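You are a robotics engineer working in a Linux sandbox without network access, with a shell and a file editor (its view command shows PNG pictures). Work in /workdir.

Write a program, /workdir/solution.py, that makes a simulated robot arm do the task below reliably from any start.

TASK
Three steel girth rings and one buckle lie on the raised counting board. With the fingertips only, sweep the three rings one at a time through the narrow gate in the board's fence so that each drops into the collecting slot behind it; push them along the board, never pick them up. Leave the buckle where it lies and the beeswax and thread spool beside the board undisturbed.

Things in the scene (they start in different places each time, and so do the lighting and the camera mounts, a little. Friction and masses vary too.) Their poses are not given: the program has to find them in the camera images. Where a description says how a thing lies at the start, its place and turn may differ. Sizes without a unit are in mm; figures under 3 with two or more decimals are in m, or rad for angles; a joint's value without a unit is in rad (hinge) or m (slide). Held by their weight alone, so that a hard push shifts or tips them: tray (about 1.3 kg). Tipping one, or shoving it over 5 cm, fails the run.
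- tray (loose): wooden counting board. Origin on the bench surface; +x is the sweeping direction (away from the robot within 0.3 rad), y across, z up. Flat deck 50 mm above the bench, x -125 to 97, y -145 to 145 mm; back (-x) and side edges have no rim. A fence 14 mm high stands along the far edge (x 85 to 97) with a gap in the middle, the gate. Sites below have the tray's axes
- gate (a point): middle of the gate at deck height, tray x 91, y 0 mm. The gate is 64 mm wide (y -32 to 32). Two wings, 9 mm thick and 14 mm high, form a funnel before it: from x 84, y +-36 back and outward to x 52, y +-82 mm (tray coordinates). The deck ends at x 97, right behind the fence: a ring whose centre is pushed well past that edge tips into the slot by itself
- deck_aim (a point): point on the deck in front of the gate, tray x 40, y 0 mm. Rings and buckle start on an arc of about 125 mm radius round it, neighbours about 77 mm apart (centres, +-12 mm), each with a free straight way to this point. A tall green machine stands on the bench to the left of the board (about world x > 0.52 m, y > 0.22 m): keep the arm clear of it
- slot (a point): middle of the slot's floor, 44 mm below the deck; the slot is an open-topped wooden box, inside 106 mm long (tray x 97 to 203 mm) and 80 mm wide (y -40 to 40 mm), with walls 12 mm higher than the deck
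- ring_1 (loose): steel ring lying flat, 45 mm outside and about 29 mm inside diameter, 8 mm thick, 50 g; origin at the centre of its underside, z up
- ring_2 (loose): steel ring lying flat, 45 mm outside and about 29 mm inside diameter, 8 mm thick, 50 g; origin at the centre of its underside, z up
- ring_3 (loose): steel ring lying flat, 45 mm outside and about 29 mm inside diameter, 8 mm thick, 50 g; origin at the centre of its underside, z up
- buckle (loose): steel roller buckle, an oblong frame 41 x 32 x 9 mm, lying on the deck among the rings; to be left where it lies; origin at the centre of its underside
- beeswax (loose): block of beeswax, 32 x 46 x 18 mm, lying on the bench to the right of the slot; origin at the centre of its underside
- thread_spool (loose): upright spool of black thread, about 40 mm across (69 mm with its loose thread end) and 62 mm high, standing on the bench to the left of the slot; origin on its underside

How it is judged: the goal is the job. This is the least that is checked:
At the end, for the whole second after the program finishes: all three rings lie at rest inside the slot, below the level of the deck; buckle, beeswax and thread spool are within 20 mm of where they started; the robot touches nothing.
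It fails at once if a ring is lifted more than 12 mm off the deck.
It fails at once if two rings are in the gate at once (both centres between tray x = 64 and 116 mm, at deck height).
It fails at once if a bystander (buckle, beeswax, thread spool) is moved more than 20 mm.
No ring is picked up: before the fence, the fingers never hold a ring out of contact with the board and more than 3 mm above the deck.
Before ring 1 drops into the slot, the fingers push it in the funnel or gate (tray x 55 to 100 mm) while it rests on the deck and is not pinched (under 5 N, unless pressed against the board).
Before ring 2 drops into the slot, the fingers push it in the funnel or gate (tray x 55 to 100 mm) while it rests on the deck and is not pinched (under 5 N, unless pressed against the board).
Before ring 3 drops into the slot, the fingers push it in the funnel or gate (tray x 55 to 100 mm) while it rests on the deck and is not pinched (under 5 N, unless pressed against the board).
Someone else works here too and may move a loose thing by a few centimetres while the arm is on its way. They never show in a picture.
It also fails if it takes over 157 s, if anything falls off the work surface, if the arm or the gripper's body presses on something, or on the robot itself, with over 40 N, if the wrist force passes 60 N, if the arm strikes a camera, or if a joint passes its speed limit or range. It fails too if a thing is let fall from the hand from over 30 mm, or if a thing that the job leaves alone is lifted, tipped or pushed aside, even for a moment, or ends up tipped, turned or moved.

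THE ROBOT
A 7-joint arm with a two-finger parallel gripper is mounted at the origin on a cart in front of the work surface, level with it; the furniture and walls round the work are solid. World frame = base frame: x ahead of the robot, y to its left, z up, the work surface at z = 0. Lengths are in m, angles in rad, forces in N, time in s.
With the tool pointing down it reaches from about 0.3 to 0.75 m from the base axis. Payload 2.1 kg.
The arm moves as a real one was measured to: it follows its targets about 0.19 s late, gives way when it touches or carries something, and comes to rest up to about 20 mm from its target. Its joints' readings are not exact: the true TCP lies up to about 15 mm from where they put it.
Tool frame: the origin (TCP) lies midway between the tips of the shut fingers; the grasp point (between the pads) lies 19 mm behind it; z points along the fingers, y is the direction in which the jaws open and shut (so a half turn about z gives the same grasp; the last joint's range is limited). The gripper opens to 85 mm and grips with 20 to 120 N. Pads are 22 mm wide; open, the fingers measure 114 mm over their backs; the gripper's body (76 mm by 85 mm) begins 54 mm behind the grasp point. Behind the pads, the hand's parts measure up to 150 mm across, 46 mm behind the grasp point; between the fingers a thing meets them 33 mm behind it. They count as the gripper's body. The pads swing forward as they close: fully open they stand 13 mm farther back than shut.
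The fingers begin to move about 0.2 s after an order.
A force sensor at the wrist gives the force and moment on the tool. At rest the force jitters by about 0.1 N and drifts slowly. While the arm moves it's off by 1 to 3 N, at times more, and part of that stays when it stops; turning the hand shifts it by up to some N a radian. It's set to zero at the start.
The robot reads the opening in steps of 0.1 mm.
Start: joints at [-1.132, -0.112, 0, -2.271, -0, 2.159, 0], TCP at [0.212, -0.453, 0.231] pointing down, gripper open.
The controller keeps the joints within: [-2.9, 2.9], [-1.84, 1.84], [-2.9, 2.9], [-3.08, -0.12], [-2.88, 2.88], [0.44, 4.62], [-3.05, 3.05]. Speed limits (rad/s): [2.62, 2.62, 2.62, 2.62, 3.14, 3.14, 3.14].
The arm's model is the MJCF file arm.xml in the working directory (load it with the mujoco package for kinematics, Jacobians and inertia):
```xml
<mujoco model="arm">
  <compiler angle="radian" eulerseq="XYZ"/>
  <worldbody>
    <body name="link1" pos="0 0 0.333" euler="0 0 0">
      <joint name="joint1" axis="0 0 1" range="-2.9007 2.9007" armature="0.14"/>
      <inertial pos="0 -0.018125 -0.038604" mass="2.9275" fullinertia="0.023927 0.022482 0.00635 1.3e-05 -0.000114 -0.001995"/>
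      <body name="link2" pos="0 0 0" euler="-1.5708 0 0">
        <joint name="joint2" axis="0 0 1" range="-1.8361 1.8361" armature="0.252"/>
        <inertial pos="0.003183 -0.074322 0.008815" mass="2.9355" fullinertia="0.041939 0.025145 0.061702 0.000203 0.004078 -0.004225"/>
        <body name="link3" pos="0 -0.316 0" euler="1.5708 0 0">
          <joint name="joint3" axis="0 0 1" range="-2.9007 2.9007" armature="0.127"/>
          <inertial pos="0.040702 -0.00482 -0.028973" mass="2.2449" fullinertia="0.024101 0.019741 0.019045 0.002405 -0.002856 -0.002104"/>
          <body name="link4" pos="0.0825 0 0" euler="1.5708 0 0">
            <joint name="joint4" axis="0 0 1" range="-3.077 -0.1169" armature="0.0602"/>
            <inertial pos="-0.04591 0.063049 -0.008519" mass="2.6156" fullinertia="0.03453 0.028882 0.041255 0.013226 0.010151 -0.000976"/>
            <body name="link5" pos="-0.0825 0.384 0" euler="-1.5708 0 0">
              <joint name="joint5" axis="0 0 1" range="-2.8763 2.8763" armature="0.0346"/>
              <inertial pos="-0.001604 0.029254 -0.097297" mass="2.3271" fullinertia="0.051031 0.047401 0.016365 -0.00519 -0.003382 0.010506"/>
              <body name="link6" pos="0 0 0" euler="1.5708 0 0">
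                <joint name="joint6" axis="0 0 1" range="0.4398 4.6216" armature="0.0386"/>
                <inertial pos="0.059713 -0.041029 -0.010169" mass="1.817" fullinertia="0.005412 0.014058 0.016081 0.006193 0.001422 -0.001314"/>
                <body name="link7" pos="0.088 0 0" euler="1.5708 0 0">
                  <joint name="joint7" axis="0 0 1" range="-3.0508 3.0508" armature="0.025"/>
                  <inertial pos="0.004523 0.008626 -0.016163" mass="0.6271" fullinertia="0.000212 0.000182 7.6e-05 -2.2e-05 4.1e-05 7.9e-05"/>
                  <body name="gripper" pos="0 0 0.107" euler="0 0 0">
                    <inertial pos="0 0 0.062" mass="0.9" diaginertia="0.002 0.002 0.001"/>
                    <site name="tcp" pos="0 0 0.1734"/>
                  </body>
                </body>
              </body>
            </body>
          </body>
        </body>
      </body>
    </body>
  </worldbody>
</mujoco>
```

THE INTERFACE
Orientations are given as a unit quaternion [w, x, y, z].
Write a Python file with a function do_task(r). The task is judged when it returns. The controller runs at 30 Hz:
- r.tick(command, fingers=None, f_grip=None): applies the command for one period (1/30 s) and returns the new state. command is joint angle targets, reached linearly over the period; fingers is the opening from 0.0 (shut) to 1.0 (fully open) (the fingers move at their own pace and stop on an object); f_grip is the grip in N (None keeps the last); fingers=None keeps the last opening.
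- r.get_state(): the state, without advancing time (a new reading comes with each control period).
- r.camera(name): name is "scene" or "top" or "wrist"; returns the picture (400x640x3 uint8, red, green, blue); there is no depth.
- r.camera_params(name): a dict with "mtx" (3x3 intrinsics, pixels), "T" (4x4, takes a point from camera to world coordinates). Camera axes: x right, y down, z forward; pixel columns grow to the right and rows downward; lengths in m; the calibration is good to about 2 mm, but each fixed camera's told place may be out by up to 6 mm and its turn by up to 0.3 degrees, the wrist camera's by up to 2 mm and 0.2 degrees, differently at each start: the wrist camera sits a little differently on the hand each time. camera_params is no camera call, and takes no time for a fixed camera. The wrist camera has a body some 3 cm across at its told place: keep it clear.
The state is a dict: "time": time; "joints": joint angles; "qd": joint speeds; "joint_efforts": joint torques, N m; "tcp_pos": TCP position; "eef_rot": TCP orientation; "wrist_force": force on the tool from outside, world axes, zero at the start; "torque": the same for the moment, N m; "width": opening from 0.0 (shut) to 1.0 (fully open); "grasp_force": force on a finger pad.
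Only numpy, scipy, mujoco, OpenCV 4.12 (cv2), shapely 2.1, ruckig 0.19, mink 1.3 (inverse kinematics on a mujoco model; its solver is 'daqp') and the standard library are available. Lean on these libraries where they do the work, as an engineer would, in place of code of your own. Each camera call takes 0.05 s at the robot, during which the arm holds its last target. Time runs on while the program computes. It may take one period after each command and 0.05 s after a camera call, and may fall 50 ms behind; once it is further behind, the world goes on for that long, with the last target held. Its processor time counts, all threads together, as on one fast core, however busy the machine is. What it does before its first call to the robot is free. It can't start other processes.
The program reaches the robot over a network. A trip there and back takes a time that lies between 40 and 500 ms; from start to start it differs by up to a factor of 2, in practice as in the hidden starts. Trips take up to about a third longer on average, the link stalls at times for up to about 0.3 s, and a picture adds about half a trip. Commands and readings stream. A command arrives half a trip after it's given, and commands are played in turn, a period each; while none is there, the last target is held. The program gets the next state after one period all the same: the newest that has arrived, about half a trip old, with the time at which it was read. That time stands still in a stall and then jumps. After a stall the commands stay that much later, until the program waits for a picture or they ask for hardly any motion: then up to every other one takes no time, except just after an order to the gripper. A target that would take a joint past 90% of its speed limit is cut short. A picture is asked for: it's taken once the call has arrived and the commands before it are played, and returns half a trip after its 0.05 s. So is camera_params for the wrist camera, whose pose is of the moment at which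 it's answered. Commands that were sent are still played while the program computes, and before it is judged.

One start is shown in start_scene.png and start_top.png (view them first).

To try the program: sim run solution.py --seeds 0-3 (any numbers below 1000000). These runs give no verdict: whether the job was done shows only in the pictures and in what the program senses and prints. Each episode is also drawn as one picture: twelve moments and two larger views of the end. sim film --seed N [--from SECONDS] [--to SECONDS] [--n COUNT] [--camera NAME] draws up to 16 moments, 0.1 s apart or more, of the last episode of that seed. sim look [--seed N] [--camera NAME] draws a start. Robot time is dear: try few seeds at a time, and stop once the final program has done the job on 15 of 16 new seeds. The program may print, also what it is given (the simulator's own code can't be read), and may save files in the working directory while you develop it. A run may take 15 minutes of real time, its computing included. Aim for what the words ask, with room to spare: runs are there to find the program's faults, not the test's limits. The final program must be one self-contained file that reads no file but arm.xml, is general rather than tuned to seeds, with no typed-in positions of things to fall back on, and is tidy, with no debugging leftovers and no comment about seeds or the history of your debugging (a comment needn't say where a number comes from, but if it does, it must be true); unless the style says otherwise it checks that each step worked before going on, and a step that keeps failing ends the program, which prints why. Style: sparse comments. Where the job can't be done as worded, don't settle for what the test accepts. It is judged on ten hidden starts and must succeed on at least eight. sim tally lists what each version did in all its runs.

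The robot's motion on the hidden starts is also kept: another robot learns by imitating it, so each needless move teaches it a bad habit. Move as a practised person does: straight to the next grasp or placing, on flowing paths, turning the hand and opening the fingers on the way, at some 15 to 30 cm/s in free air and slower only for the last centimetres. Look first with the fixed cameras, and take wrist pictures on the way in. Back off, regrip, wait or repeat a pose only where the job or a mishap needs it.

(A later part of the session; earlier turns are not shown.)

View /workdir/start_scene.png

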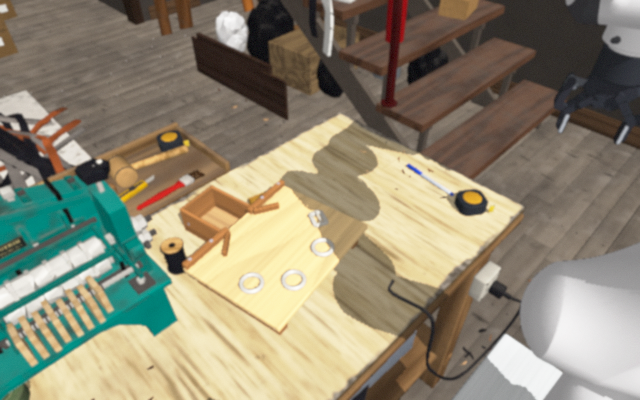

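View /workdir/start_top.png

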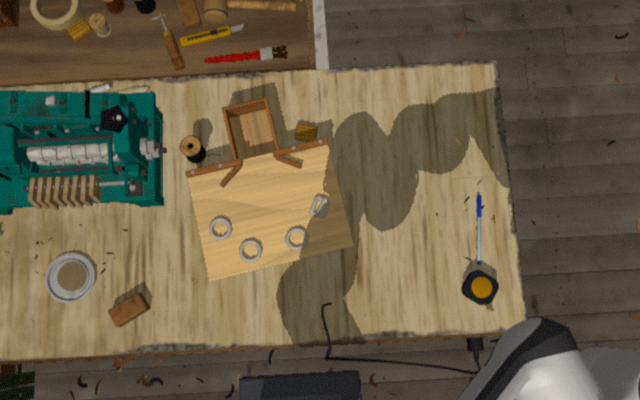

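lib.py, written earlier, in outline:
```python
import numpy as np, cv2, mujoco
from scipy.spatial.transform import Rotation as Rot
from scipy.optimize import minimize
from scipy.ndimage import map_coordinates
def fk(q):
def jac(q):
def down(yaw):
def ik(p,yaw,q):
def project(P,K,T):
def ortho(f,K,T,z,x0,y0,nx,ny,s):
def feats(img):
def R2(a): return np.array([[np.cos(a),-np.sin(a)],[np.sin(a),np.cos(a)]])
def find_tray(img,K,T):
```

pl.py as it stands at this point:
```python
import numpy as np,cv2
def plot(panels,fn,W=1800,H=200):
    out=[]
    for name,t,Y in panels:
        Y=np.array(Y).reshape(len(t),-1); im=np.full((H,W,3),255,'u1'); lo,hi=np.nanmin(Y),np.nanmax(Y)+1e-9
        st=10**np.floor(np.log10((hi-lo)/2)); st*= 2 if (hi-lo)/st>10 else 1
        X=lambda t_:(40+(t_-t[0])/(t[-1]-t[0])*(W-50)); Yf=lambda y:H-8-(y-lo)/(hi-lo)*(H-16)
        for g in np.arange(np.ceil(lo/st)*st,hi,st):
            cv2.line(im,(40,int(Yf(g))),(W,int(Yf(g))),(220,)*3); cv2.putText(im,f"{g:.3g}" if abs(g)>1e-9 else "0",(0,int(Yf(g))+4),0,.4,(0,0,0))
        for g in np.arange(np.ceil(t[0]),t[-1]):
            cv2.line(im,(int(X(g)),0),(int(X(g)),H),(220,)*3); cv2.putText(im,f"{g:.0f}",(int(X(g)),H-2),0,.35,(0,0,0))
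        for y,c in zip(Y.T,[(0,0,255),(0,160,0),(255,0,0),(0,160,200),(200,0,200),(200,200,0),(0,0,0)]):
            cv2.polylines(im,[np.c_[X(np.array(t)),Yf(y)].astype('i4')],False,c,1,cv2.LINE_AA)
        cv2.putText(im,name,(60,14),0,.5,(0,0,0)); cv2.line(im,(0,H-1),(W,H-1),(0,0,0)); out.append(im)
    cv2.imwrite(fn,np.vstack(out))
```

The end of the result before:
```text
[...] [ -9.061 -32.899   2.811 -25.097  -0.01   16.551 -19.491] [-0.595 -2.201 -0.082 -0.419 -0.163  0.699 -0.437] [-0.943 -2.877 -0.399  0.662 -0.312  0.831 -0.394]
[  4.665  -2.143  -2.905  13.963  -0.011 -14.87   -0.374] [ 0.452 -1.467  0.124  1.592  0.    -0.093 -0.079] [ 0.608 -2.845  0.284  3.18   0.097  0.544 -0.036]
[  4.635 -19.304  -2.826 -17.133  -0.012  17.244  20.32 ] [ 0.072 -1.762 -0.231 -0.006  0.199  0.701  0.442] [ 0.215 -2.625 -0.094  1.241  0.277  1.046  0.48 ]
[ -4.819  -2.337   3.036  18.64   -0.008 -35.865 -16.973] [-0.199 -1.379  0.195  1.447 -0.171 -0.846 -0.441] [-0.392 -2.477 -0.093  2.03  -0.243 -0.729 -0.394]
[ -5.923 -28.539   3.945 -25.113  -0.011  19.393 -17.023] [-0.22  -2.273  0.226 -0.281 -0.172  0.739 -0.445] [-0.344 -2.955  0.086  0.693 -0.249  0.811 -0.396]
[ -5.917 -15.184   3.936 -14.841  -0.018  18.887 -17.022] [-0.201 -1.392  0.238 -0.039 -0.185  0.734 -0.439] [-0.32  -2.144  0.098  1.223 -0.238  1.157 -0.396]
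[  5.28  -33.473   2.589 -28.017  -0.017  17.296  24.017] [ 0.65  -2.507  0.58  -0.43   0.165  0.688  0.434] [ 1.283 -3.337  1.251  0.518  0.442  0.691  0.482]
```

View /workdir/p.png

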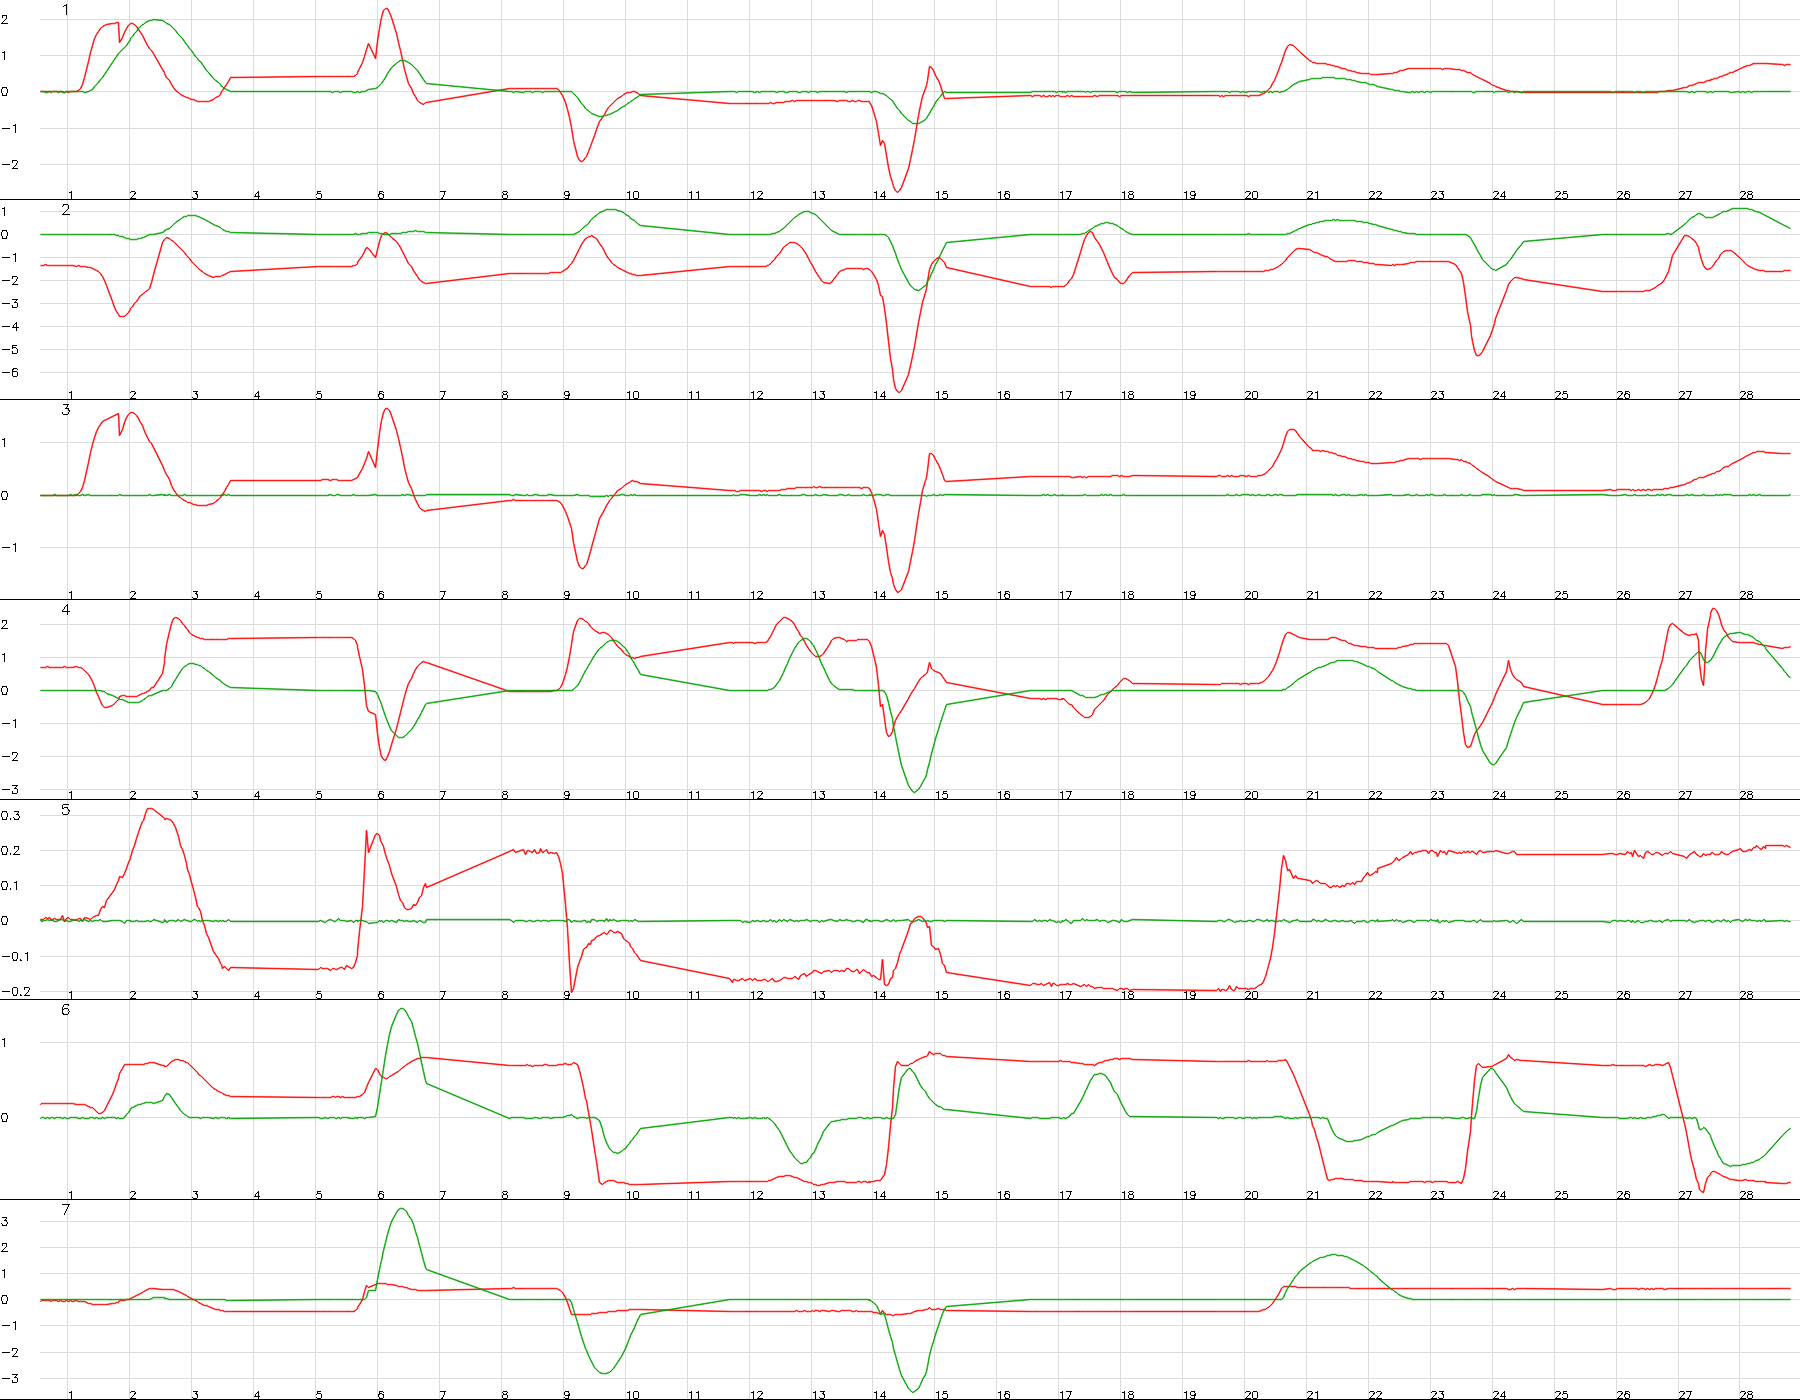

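```bash
cd /workdir; cat > a3.py <<'E'
from lib import *; from pl import plot
import pickle,glob
np.set_printoptions(precision=3,suppress=True,linewidth=180)
D=[pickle.load(open(f,'rb')) for f in sorted(glob.glob('data/e*'))]
def grav(q,qd=None):
    Dt.qpos[:]=q;Dt.qvel[:]=0 if qd is None else qd;mujoco.mj_forward(M,Dt);return Dt.qfrc_bias.copy()
A=[];Y=[]
for d in D:
  for qc,b in [(d['log'][n-1][0],b) for n,im,a,b,cp in d['pics']]:
    e=qc-b['joints']; J=jac(b['joints']); x=J@e
    A.append(np.c_[J[:3].T@x[:3],J[3:].T@x[3:],np.diag(e),np.eye(7),J[2]]);Y.append(b['joint_efforts']-grav(b['joints']))
A=np.vstack(A);Y=np.hstack(Y);w=np.linalg.lstsq(A,Y,rcond=None)[0];print(w,(A@w-Y).reshape(-1,7).std(0))
w[:9]=[400,15,40,30,50,25,35,25,10];print((Y-A[:,:9]@w[:9]).reshape(-1,7))
# inverse dynamics: friction
for d in D:
  S=[l[1] for l in d['log']];t=np.array([s['time'] for s in S]);_,i=np.unique(t,return_index=True);S=[S[k] for k in i];t=t[i]
  qd=np.array([s['qd'] for s in S]);qdd=np.gradient(qd,t,axis=0);ok=np.r_[False,(t[2:]-t[:-2])<.09,False]
  R=[];G=[]
  for s,a in zip(S,qdd):
    g=grav(s['joints'],s['qd']);m=np.zeros(7);mujoco.mj_mulM(M,Dt,m,a);R.append(s['joint_efforts']-g-m);G.append(g)
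  R=np.array(R);G=np.array(G)
  for j in (0,1,3,5,6):
    k=ok&(abs(qd[:,j])>.02);X=np.c_[np.sign(qd[k,j]),qd[k,j],np.ones(k.sum()),qdd[k,j]];w=np.linalg.lstsq(X,R[k,j],rcond=None)[0];print(j+1,w,(X@w-R[k,j]).std())
E
python a3.py
```

```text
[  227.438     9.643    47.789    41.871    47.992    39.151 -1923.845    24.369    14.708     0.041     0.992     0.048    -0.909    -0.057    -0.213    -0.05      2.664] [0.073 0.072 0.076 0.111 0.04  0.048 0.013]
[[ 0.004  0.187  0.019 -0.517 -0.017 -0.388 -0.044]
 [-0.007  0.057 -0.009 -0.629 -0.065 -0.201 -0.034]
 [ 0.    -0.13   0.082  0.248  0.047  0.074 -0.047]
 [-0.025 -0.135 -0.023 -0.524  0.008 -0.097 -0.047]
 [-0.035  0.138 -0.018 -0.702 -0.002 -0.281 -0.041]
 [-0.023 -0.095 -0.021 -0.555 -0.068 -0.042 -0.048]
 [-0.012  0.202 -0.01  -0.633 -0.028 -0.444 -0.051]
 [-0.01   0.08  -0.002 -0.684 -0.085 -0.235 -0.036]
 [ 0.019 -0.137  0.068  0.255  0.053  0.074 -0.045]
 [-0.006 -0.133 -0.004 -0.588 -0.046 -0.109 -0.042]
 [-0.016  0.116 -0.027 -0.709 -0.037 -0.264 -0.054]
 [-0.015 -0.035 -0.027 -0.65   0.082 -0.107 -0.043]
 [ 0.025  0.089  0.026 -0.276 -0.041 -0.218 -0.043]
 [-0.     0.044  0.014 -0.605 -0.049 -0.194 -0.038]
 [-0.005 -0.129  0.074  0.251  0.031  0.065 -0.047]
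 [-0.031 -0.138 -0.017 -0.518  0.038 -0.079 -0.049]
 [-0.025  0.098 -0.011 -0.653  0.026 -0.239 -0.043]
 [-0.02  -0.099 -0.035 -0.539 -0.164 -0.042 -0.048]]
1 [ 0.765  0.236 -0.03  -0.025] 0.08006347079751508
2 [ 1.02   0.321 -2.176  0.109] 0.12272301965475621
4 [0.899 0.137 0.56  0.046] 0.10311569405068158
6 [ 0.777 -0.106 -0.058 -0.014] 0.020040630597067104
7 [0.441 0.044 0.001 0.016] 0.01076540720359805
1 [ 0.776  0.181  0.08  -0.013] 0.08038742983701255
2 [ 0.959  0.223 -2.048  0.139] 0.12347133012197109
4 [0.88  0.185 0.516 0.031] 0.11257292706923158
6 [ 0.77  -0.084 -0.055 -0.01 ] 0.026884625443982985
7 [ 0.451  0.029 -0.003  0.016] 0.016091196822888166
1 [ 0.77   0.226  0.001 -0.027] 0.10134042476825227
2 [ 1.012  0.325 -2.185  0.117] 0.12465029038415516
4 [0.901 0.161 0.573 0.034] 0.10443417485830524
6 [ 0.776 -0.118 -0.064 -0.011] 0.01865162152446174
7 [ 0.435  0.047 -0.002  0.016] 0.01157263073037098
```

```bash
cd /workdir; cat > a4.py <<'E'
from lib import *
import pickle,glob
np.set_printoptions(precision=3,suppress=True,linewidth=180)
D=[pickle.load(open(f,'rb')) for f in sorted(glob.glob('data/e*'))]
def grav(q,qd=None):
    Dt.qpos[:]=q;Dt.qvel[:]=0 if qd is None else qd;mujoco.mj_forward(M,Dt);return Dt.qfrc_bias.copy()
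for L in (0,.1,.15,.1734,.2):
 A=[];Y=[]
 for d in D:
  for qc,b in [(d['log'][n-1][0],b) for n,im,a,b,cp in d['pics']]:
    e=qc-b['joints']; J=jac(b['joints']); z=fk(b['joints'])[:3,2]; J[:3]+=np.cross(J[3:].T,-L*z).T; x=J@e
    A.append(np.c_[J[:3].T@x[:3],J[3:].T@x[3:],np.diag(e),np.eye(7),J[2]]);Y.append(b['joint_efforts']-grav(b['joints']))
 A=np.vstack(A);Y=np.hstack(Y);w=np.linalg.lstsq(A,Y,rcond=None)[0];print(L,w,(A@w-Y).reshape(-1,7).std(0))
 if L==.1734: w[:9]=[400,15,40,30,50,25,35,25,10];print((Y-A[:,:9]@w[:9]).reshape(-1,7))
E
python a4.py
```

```text
0 [  227.438     9.643    47.789    41.871    47.992    39.151 -1923.845    24.369    14.708     0.041     0.992     0.048    -0.909    -0.057    -0.213    -0.05      2.664] [0.073 0.072 0.076 0.111 0.04  0.048 0.013]
0.1 [337.622  13.099  42.7    36.599  48.812  30.735 291.186  25.835  11.751   0.011   0.332   0.023  -0.398  -0.016  -0.092  -0.046   0.936] [0.027 0.03  0.033 0.057 0.016 0.038 0.007]
0.15 [ 372.64    14.7     41.846   32.122   48.138   27.503 1138.82    25.204   10.382    0.001    0.134    0.014   -0.245    0.001   -0.069   -0.044    0.462] [0.015 0.017 0.028 0.017 0.008 0.013 0.005]
0.1734 [ 381.18    15.258   41.87    29.735   47.675   26.593 1371.809   24.47     9.905   -0.001    0.098    0.012   -0.219    0.006   -0.073   -0.044    0.392] [0.015 0.015 0.029 0.008 0.007 0.004 0.004]
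[[ 0.    -0.07   0.018 -0.077  0.006 -0.045 -0.044]
 [-0.014 -0.029 -0.011 -0.12  -0.016 -0.043 -0.034]
 [ 0.035 -0.054  0.084 -0.103 -0.016 -0.036 -0.047]
 [-0.015 -0.053 -0.014 -0.098 -0.013 -0.045 -0.047]
 [-0.016 -0.041 -0.001 -0.097 -0.018 -0.043 -0.041]
 [-0.021 -0.03  -0.014 -0.116 -0.015 -0.04  -0.048]
 [-0.002 -0.067 -0.003 -0.074  0.001 -0.042 -0.051]
 [-0.008 -0.034 -0.011 -0.102 -0.015 -0.044 -0.036]
 [ 0.037 -0.059  0.065 -0.107 -0.008 -0.036 -0.045]
 [-0.015 -0.047 -0.017 -0.1   -0.019 -0.048 -0.042]
 [-0.013 -0.043 -0.024 -0.097 -0.01  -0.044 -0.054]
 [-0.011 -0.034 -0.008 -0.105 -0.012 -0.038 -0.043]
 [ 0.015 -0.072  0.021 -0.089  0.01  -0.045 -0.043]
 [-0.017 -0.036  0.004 -0.113 -0.014 -0.043 -0.038]
 [ 0.038 -0.054  0.093 -0.095 -0.012 -0.043 -0.047]
 [-0.021 -0.051 -0.009 -0.106 -0.004 -0.035 -0.049]
 [-0.008 -0.042  0.    -0.101 -0.009 -0.04  -0.043]
 [-0.022 -0.026 -0.018 -0.122 -0.017 -0.05  -0.048]]
0.2 [ 384.482   15.695   42.173   26.911   47.108   26.114 1484.997   23.309    9.531   -0.002    0.106    0.011   -0.227    0.01    -0.089   -0.043    0.436] [0.017 0.016 0.029 0.024 0.01  0.022 0.004]
```

```bash
cd /workdir; cat > a5.py <<'E'
from lib import *; from pl import plot
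import pickle,glob
np.set_printoptions(precision=3,suppress=True,linewidth=180)
D=[pickle.load(open(f,'rb')) for f in sorted(glob.glob('data/e*'))]
def grav(q,qd=None):
    Dt.qpos[:]=q;Dt.qvel[:]=0 if qd is None else qd;mujoco.mj_forward(M,Dt);return Dt.qfrc_bias.copy()
def KD(q):
    J=jac(q); z=fk(q)[:3,2]; J[:3]+=np.cross(J[3:].T,-.1734*z).T
    return J.T@np.diag([400]*3+[15]*3)@J+np.diag([40,30,50,25,35,25,10]),J.T@np.diag([37]*3+[2]*3)@J+np.diag([4,6,5,5,3,2,1]),J
A=[];Y=[]
for d in D:
  Q=np.array([l[0] for l in d['log']]);S=[l[1] for l in d['log']];t=np.arange(len(Q))/30
  u=np.arange(0,len(Q)-1,.02);Qf=np.array([np.interp(u,np.arange(len(Q)),Q[:,j]) for j in range(7)]).T
  E=[];L=[];Z=[]
  for i,s in enumerate(S):
    K,Dm,J=KD(s['joints']);qc=s['joints']+np.linalg.solve(K,s['joint_efforts']-grav(s['joints'],s['qd'])+Dm@s['qd']+[0,.05,0,.1,0,.04,.04])
    w=slice(max(0,(i-35)*50),i*50+1);k=np.argmin(((Qf[w]-qc)**2).sum(1));E.append((qc-Qf[w][k])*1000);L.append(i-u[w][k])
  print(np.std(E,0))
plot([('e',t,E),('lag',t,L)],'p.png')
# friction model
X=[]
for d in D:
  S=[l[1] for l in d['log']];t=np.array([s['time'] for s in S]);_,i=np.unique(t,return_index=True);S=[S[k] for k in i];t=t[i]
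  qd=np.array([s['qd'] for s in S]);qdd=np.gradient(qd,t,axis=0);ok=np.r_[False,(t[2:]-t[:-2])<.09,False]
  for s,a,o in zip(S,qdd,ok):
    g=grav(s['joints'],s['qd']);m=np.zeros(7);mujoco.mj_mulM(M,Dt,m,a)
    if o:X.append([s['joint_efforts']-g-m,g,s['qd'],a])
X=np.array(X)
im=np.full((400,2000,3),255,'u1')
for n,j in enumerate((0,1,3,5,6)):
    R,G,V,Ac=X[:,:,j].T;k=abs(V)>.015;sg=np.sign(V)
    for nm,F in (('a',[sg,V,V*0+1,Ac]),('b',[sg,V,V*0+1,Ac,G,sg*G]),('c',[sg,V,V*0+1,Ac,sg*np.exp(-abs(V)/.1)])):
        F=np.array(F).T[k];w=np.linalg.lstsq(F,R[k],rcond=None)[0];print(j+1,nm,w,(F@w-R[k]).std())
    for v,r_,g in zip(V,R,G): cv2.circle(im,(int(n*400+200+v*190),int(200-(r_-R[k].mean())*110)),1,(0,0,0))
cv2.imwrite('p.png',np.vstack([cv2.imread('p.png'),im[:,:1800]]))
E
python a5.py
```

View /workdir/p.png

```text
[0.637 1.565 0.564 1.793 0.417 0.706 1.865]
[1.041 2.124 1.041 2.085 0.458 0.706 1.812]
[0.709 1.639 0.619 1.904 0.42  0.734 2.053]
1 a [ 0.773  0.202  0.023 -0.024] 0.09851860949895823
1 b [ 0.773  0.184  0.027 -0.037 -0.147  0.022] 0.09645574171864171
1 c [ 0.756  0.233  0.022 -0.024  0.031] 0.09835534957045634
2 a [ 1.004  0.264 -2.139  0.119] 0.13858010966916423
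2 b [ 0.582  0.075 -1.428  0.014  0.023 -0.015] 0.09033856527569424
2 c [ 0.875  0.569 -2.126  0.12   0.231] 0.13488653164775702
4 a [0.89  0.169 0.551 0.039] 0.11126311674011645
4 b [ 1.     0.11  -0.996  0.073  0.076 -0.004] 0.06520885313849854
4 c [0.872 0.203 0.553 0.039 0.039] 0.11111827150089923
6 a [ 0.773 -0.096 -0.059 -0.011] 0.022585890508254197
6 b [ 0.762 -0.11  -1.321 -0.018  0.528  0.016] 0.016984066541891413
6 c [ 0.79  -0.15  -0.059 -0.011 -0.027] 0.022370334580790626
7 a [ 0.443  0.04  -0.002  0.016] 0.014047357441392148
7 b [ 0.441  0.043 -0.     0.016 -5.478  1.73 ] 0.012743748449553319
7 c [ 0.441  0.041 -0.002  0.016  0.003] 0.014037738653263231
```

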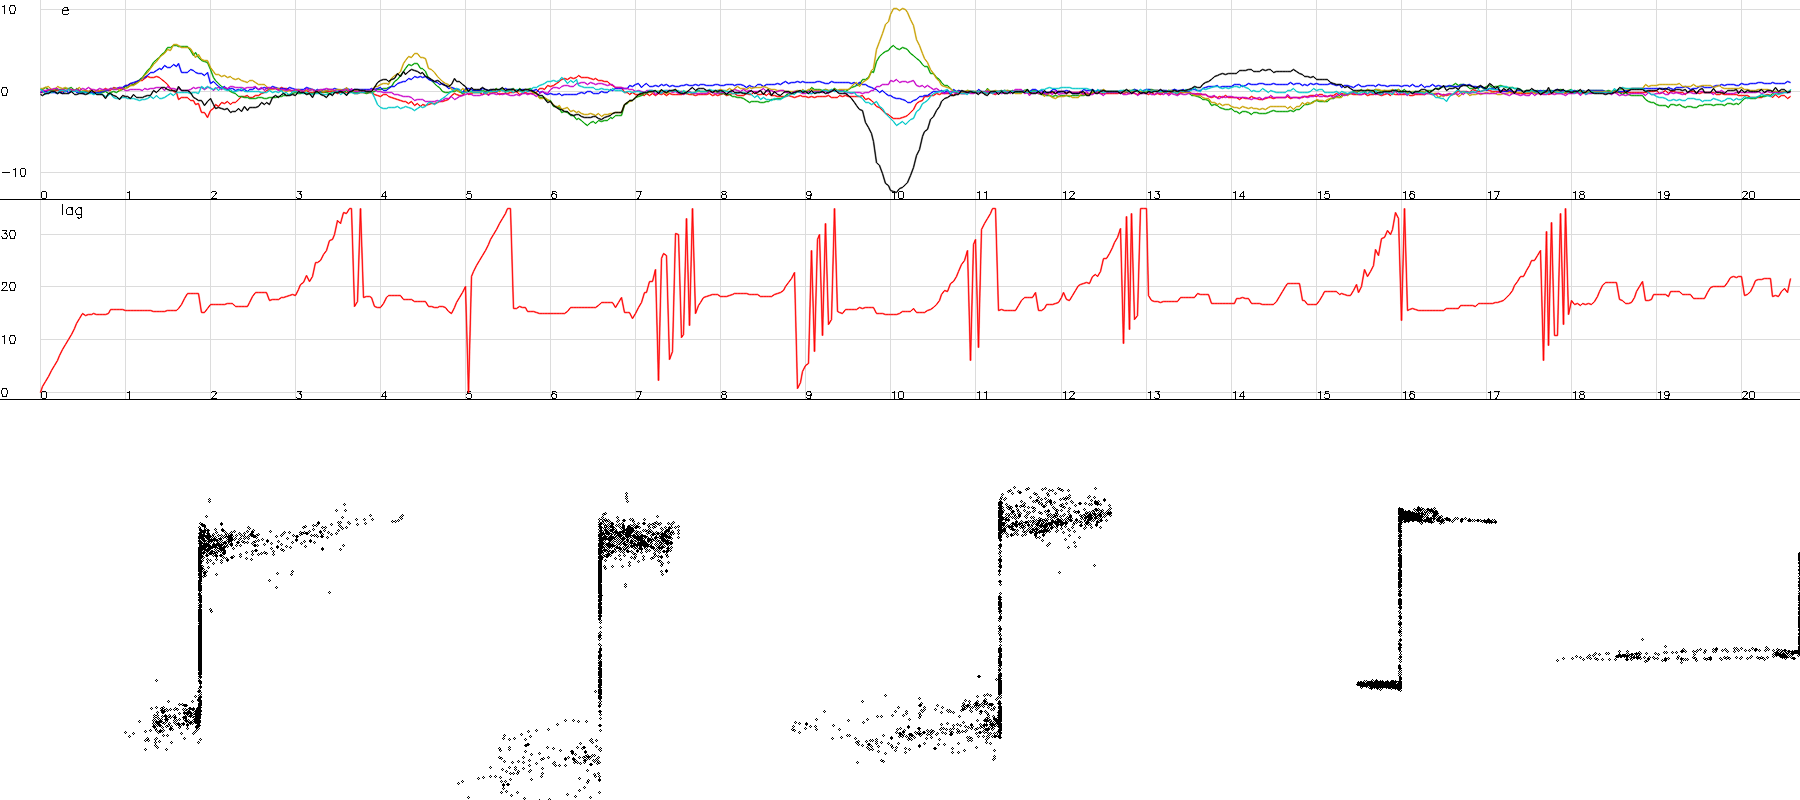

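```bash
cd /workdir; cat > exp2_body.py <<'E'
import pickle,time
def do_task(r):
    pics=[]
    p=r.camera_params('top'); ps=r.camera_params('scene'); img=r.camera('top'); tr,sc=find_tray(img,p['mtx'],p['T'])
    q=np.array([-1.132,-.112,0,-2.271,0,2.159,0]); cur=np.r_[fk(q)[:3,3],-1.132]
    def go(x,y,z,yaw,T,f=None):
        nonlocal q,cur
        g=np.r_[tr[:2]+R2(tr[2])@[x,y],z,yaw+tr[2]]; n=int(T*30)
        for i in range(1,n+1):
            u=i/n; u=u**3*(10-15*u+6*u*u); c=cur+(g-cur)*u; q=ik(c[:3],c[3],q); r.tick(q,fingers=f)
        cur=g
    def pic(n):
        im=r.camera(n); pics.append((n,im,r.get_state()))
    pic('scene')
    go(0,-.2,.22,0,1.5);pic('scene')
    go(0.01,0,.2,0,1.2);pic('wrist');pic('scene')
    go(0.02,0,.16,0,.6,f=.26);pic('wrist');pic('scene')
    go(-.07,.08,.085,-.5,1.);pic('scene')
    go(-.11,0,.08,0,.8)
    go(-.07,-.08,.08,.5,.8)
    go(.08,0,.1,0,1.);pic('scene')
    go(0.02,0,.17,0,.8);pic('wrist')
    pickle.dump(dict(pics=pics,tr=tr,top=img,top_p=p,scene_p=ps,wp=r.camera_params('wrist'),s=r.get_state()),open(f"data/f{time.time():.3f}.pkl","wb"))
E
cat lib.py exp2_body.py > exp2.py; sim run exp2.py --seeds 3-10 | grep -v picture
cat > a6.py <<'E'
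from lib import *
import pickle,glob
D=[pickle.load(open(f,'rb')) for f in sorted(glob.glob('data/f*'))]
rows=[]
for d in D:
    tr=d['tr'];Tt=np.eye(4);Tt[:2,:2]=R2(tr[2]);Tt[:2,3]=tr[:2];row=[]
    for n,im,s in d['pics']:
        if n=='scene': row.append(ortho(im,d['scene_p']['mtx'],np.linalg.inv(Tt)@d['scene_p']['T'],.054,-.15,-.18,250,240,.0015)[::-1,::-1])
    rows.append(np.hstack(row))
cv2.imwrite('p.png',np.vstack(rows)[...,::-1])
cv2.imwrite('m_w.png',np.vstack([np.hstack([im for n,im,s in d['pics'] if n=='wrist']) for d in D[:4]])[...,::-1])
E
python a6.py
```

View /workdir/p.png

View /workdir/m_w.png

```text
seed 3: ran (16.64 s)
  peaks (forces smoothed over 0.04 s; joint_speed as a share of its limit): {'wrist_N': 1.55, 'joint_speed': 0.45}
seed 4: ran (18.62 s)
  peaks (forces smoothed over 0.04 s; joint_speed as a share of its limit): {'wrist_N': 1.69, 'joint_speed': 0.5}
seed 5: ran (16.57 s)
  peaks (forces smoothed over 0.04 s; joint_speed as a share of its limit): {'wrist_N': 1.53, 'joint_speed': 0.47}
seed 6: ran (15.53 s)
  peaks (forces smoothed over 0.04 s; joint_speed as a share of its limit): {'wrist_N': 1.52, 'joint_speed': 0.47}
seed 7: ran (15.89 s)
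  peaks (forces smoothed over 0.04 s; joint_speed as a share of its limit): {'wrist_N': 1.91, 'joint_speed': 0.49}
seed 8: ran (15.82 s)
  peaks (forces smoothed over 0.04 s; joint_speed as a share of its limit): {'wrist_N': 3.62, 'joint_speed': 0.49}
seed 9: ran (18.76 s)
  peaks (forces smoothed over 0.04 s; joint_speed as a share of its limit): {'wrist_N': 1.71, 'joint_speed': 0.48}
seed 10: ran (17.63 s)
  peaks (forces smoothed over 0.04 s; joint_speed as a share of its limit): {'wrist_N': 1.98, 'joint_speed': 0.47}
8 run
```

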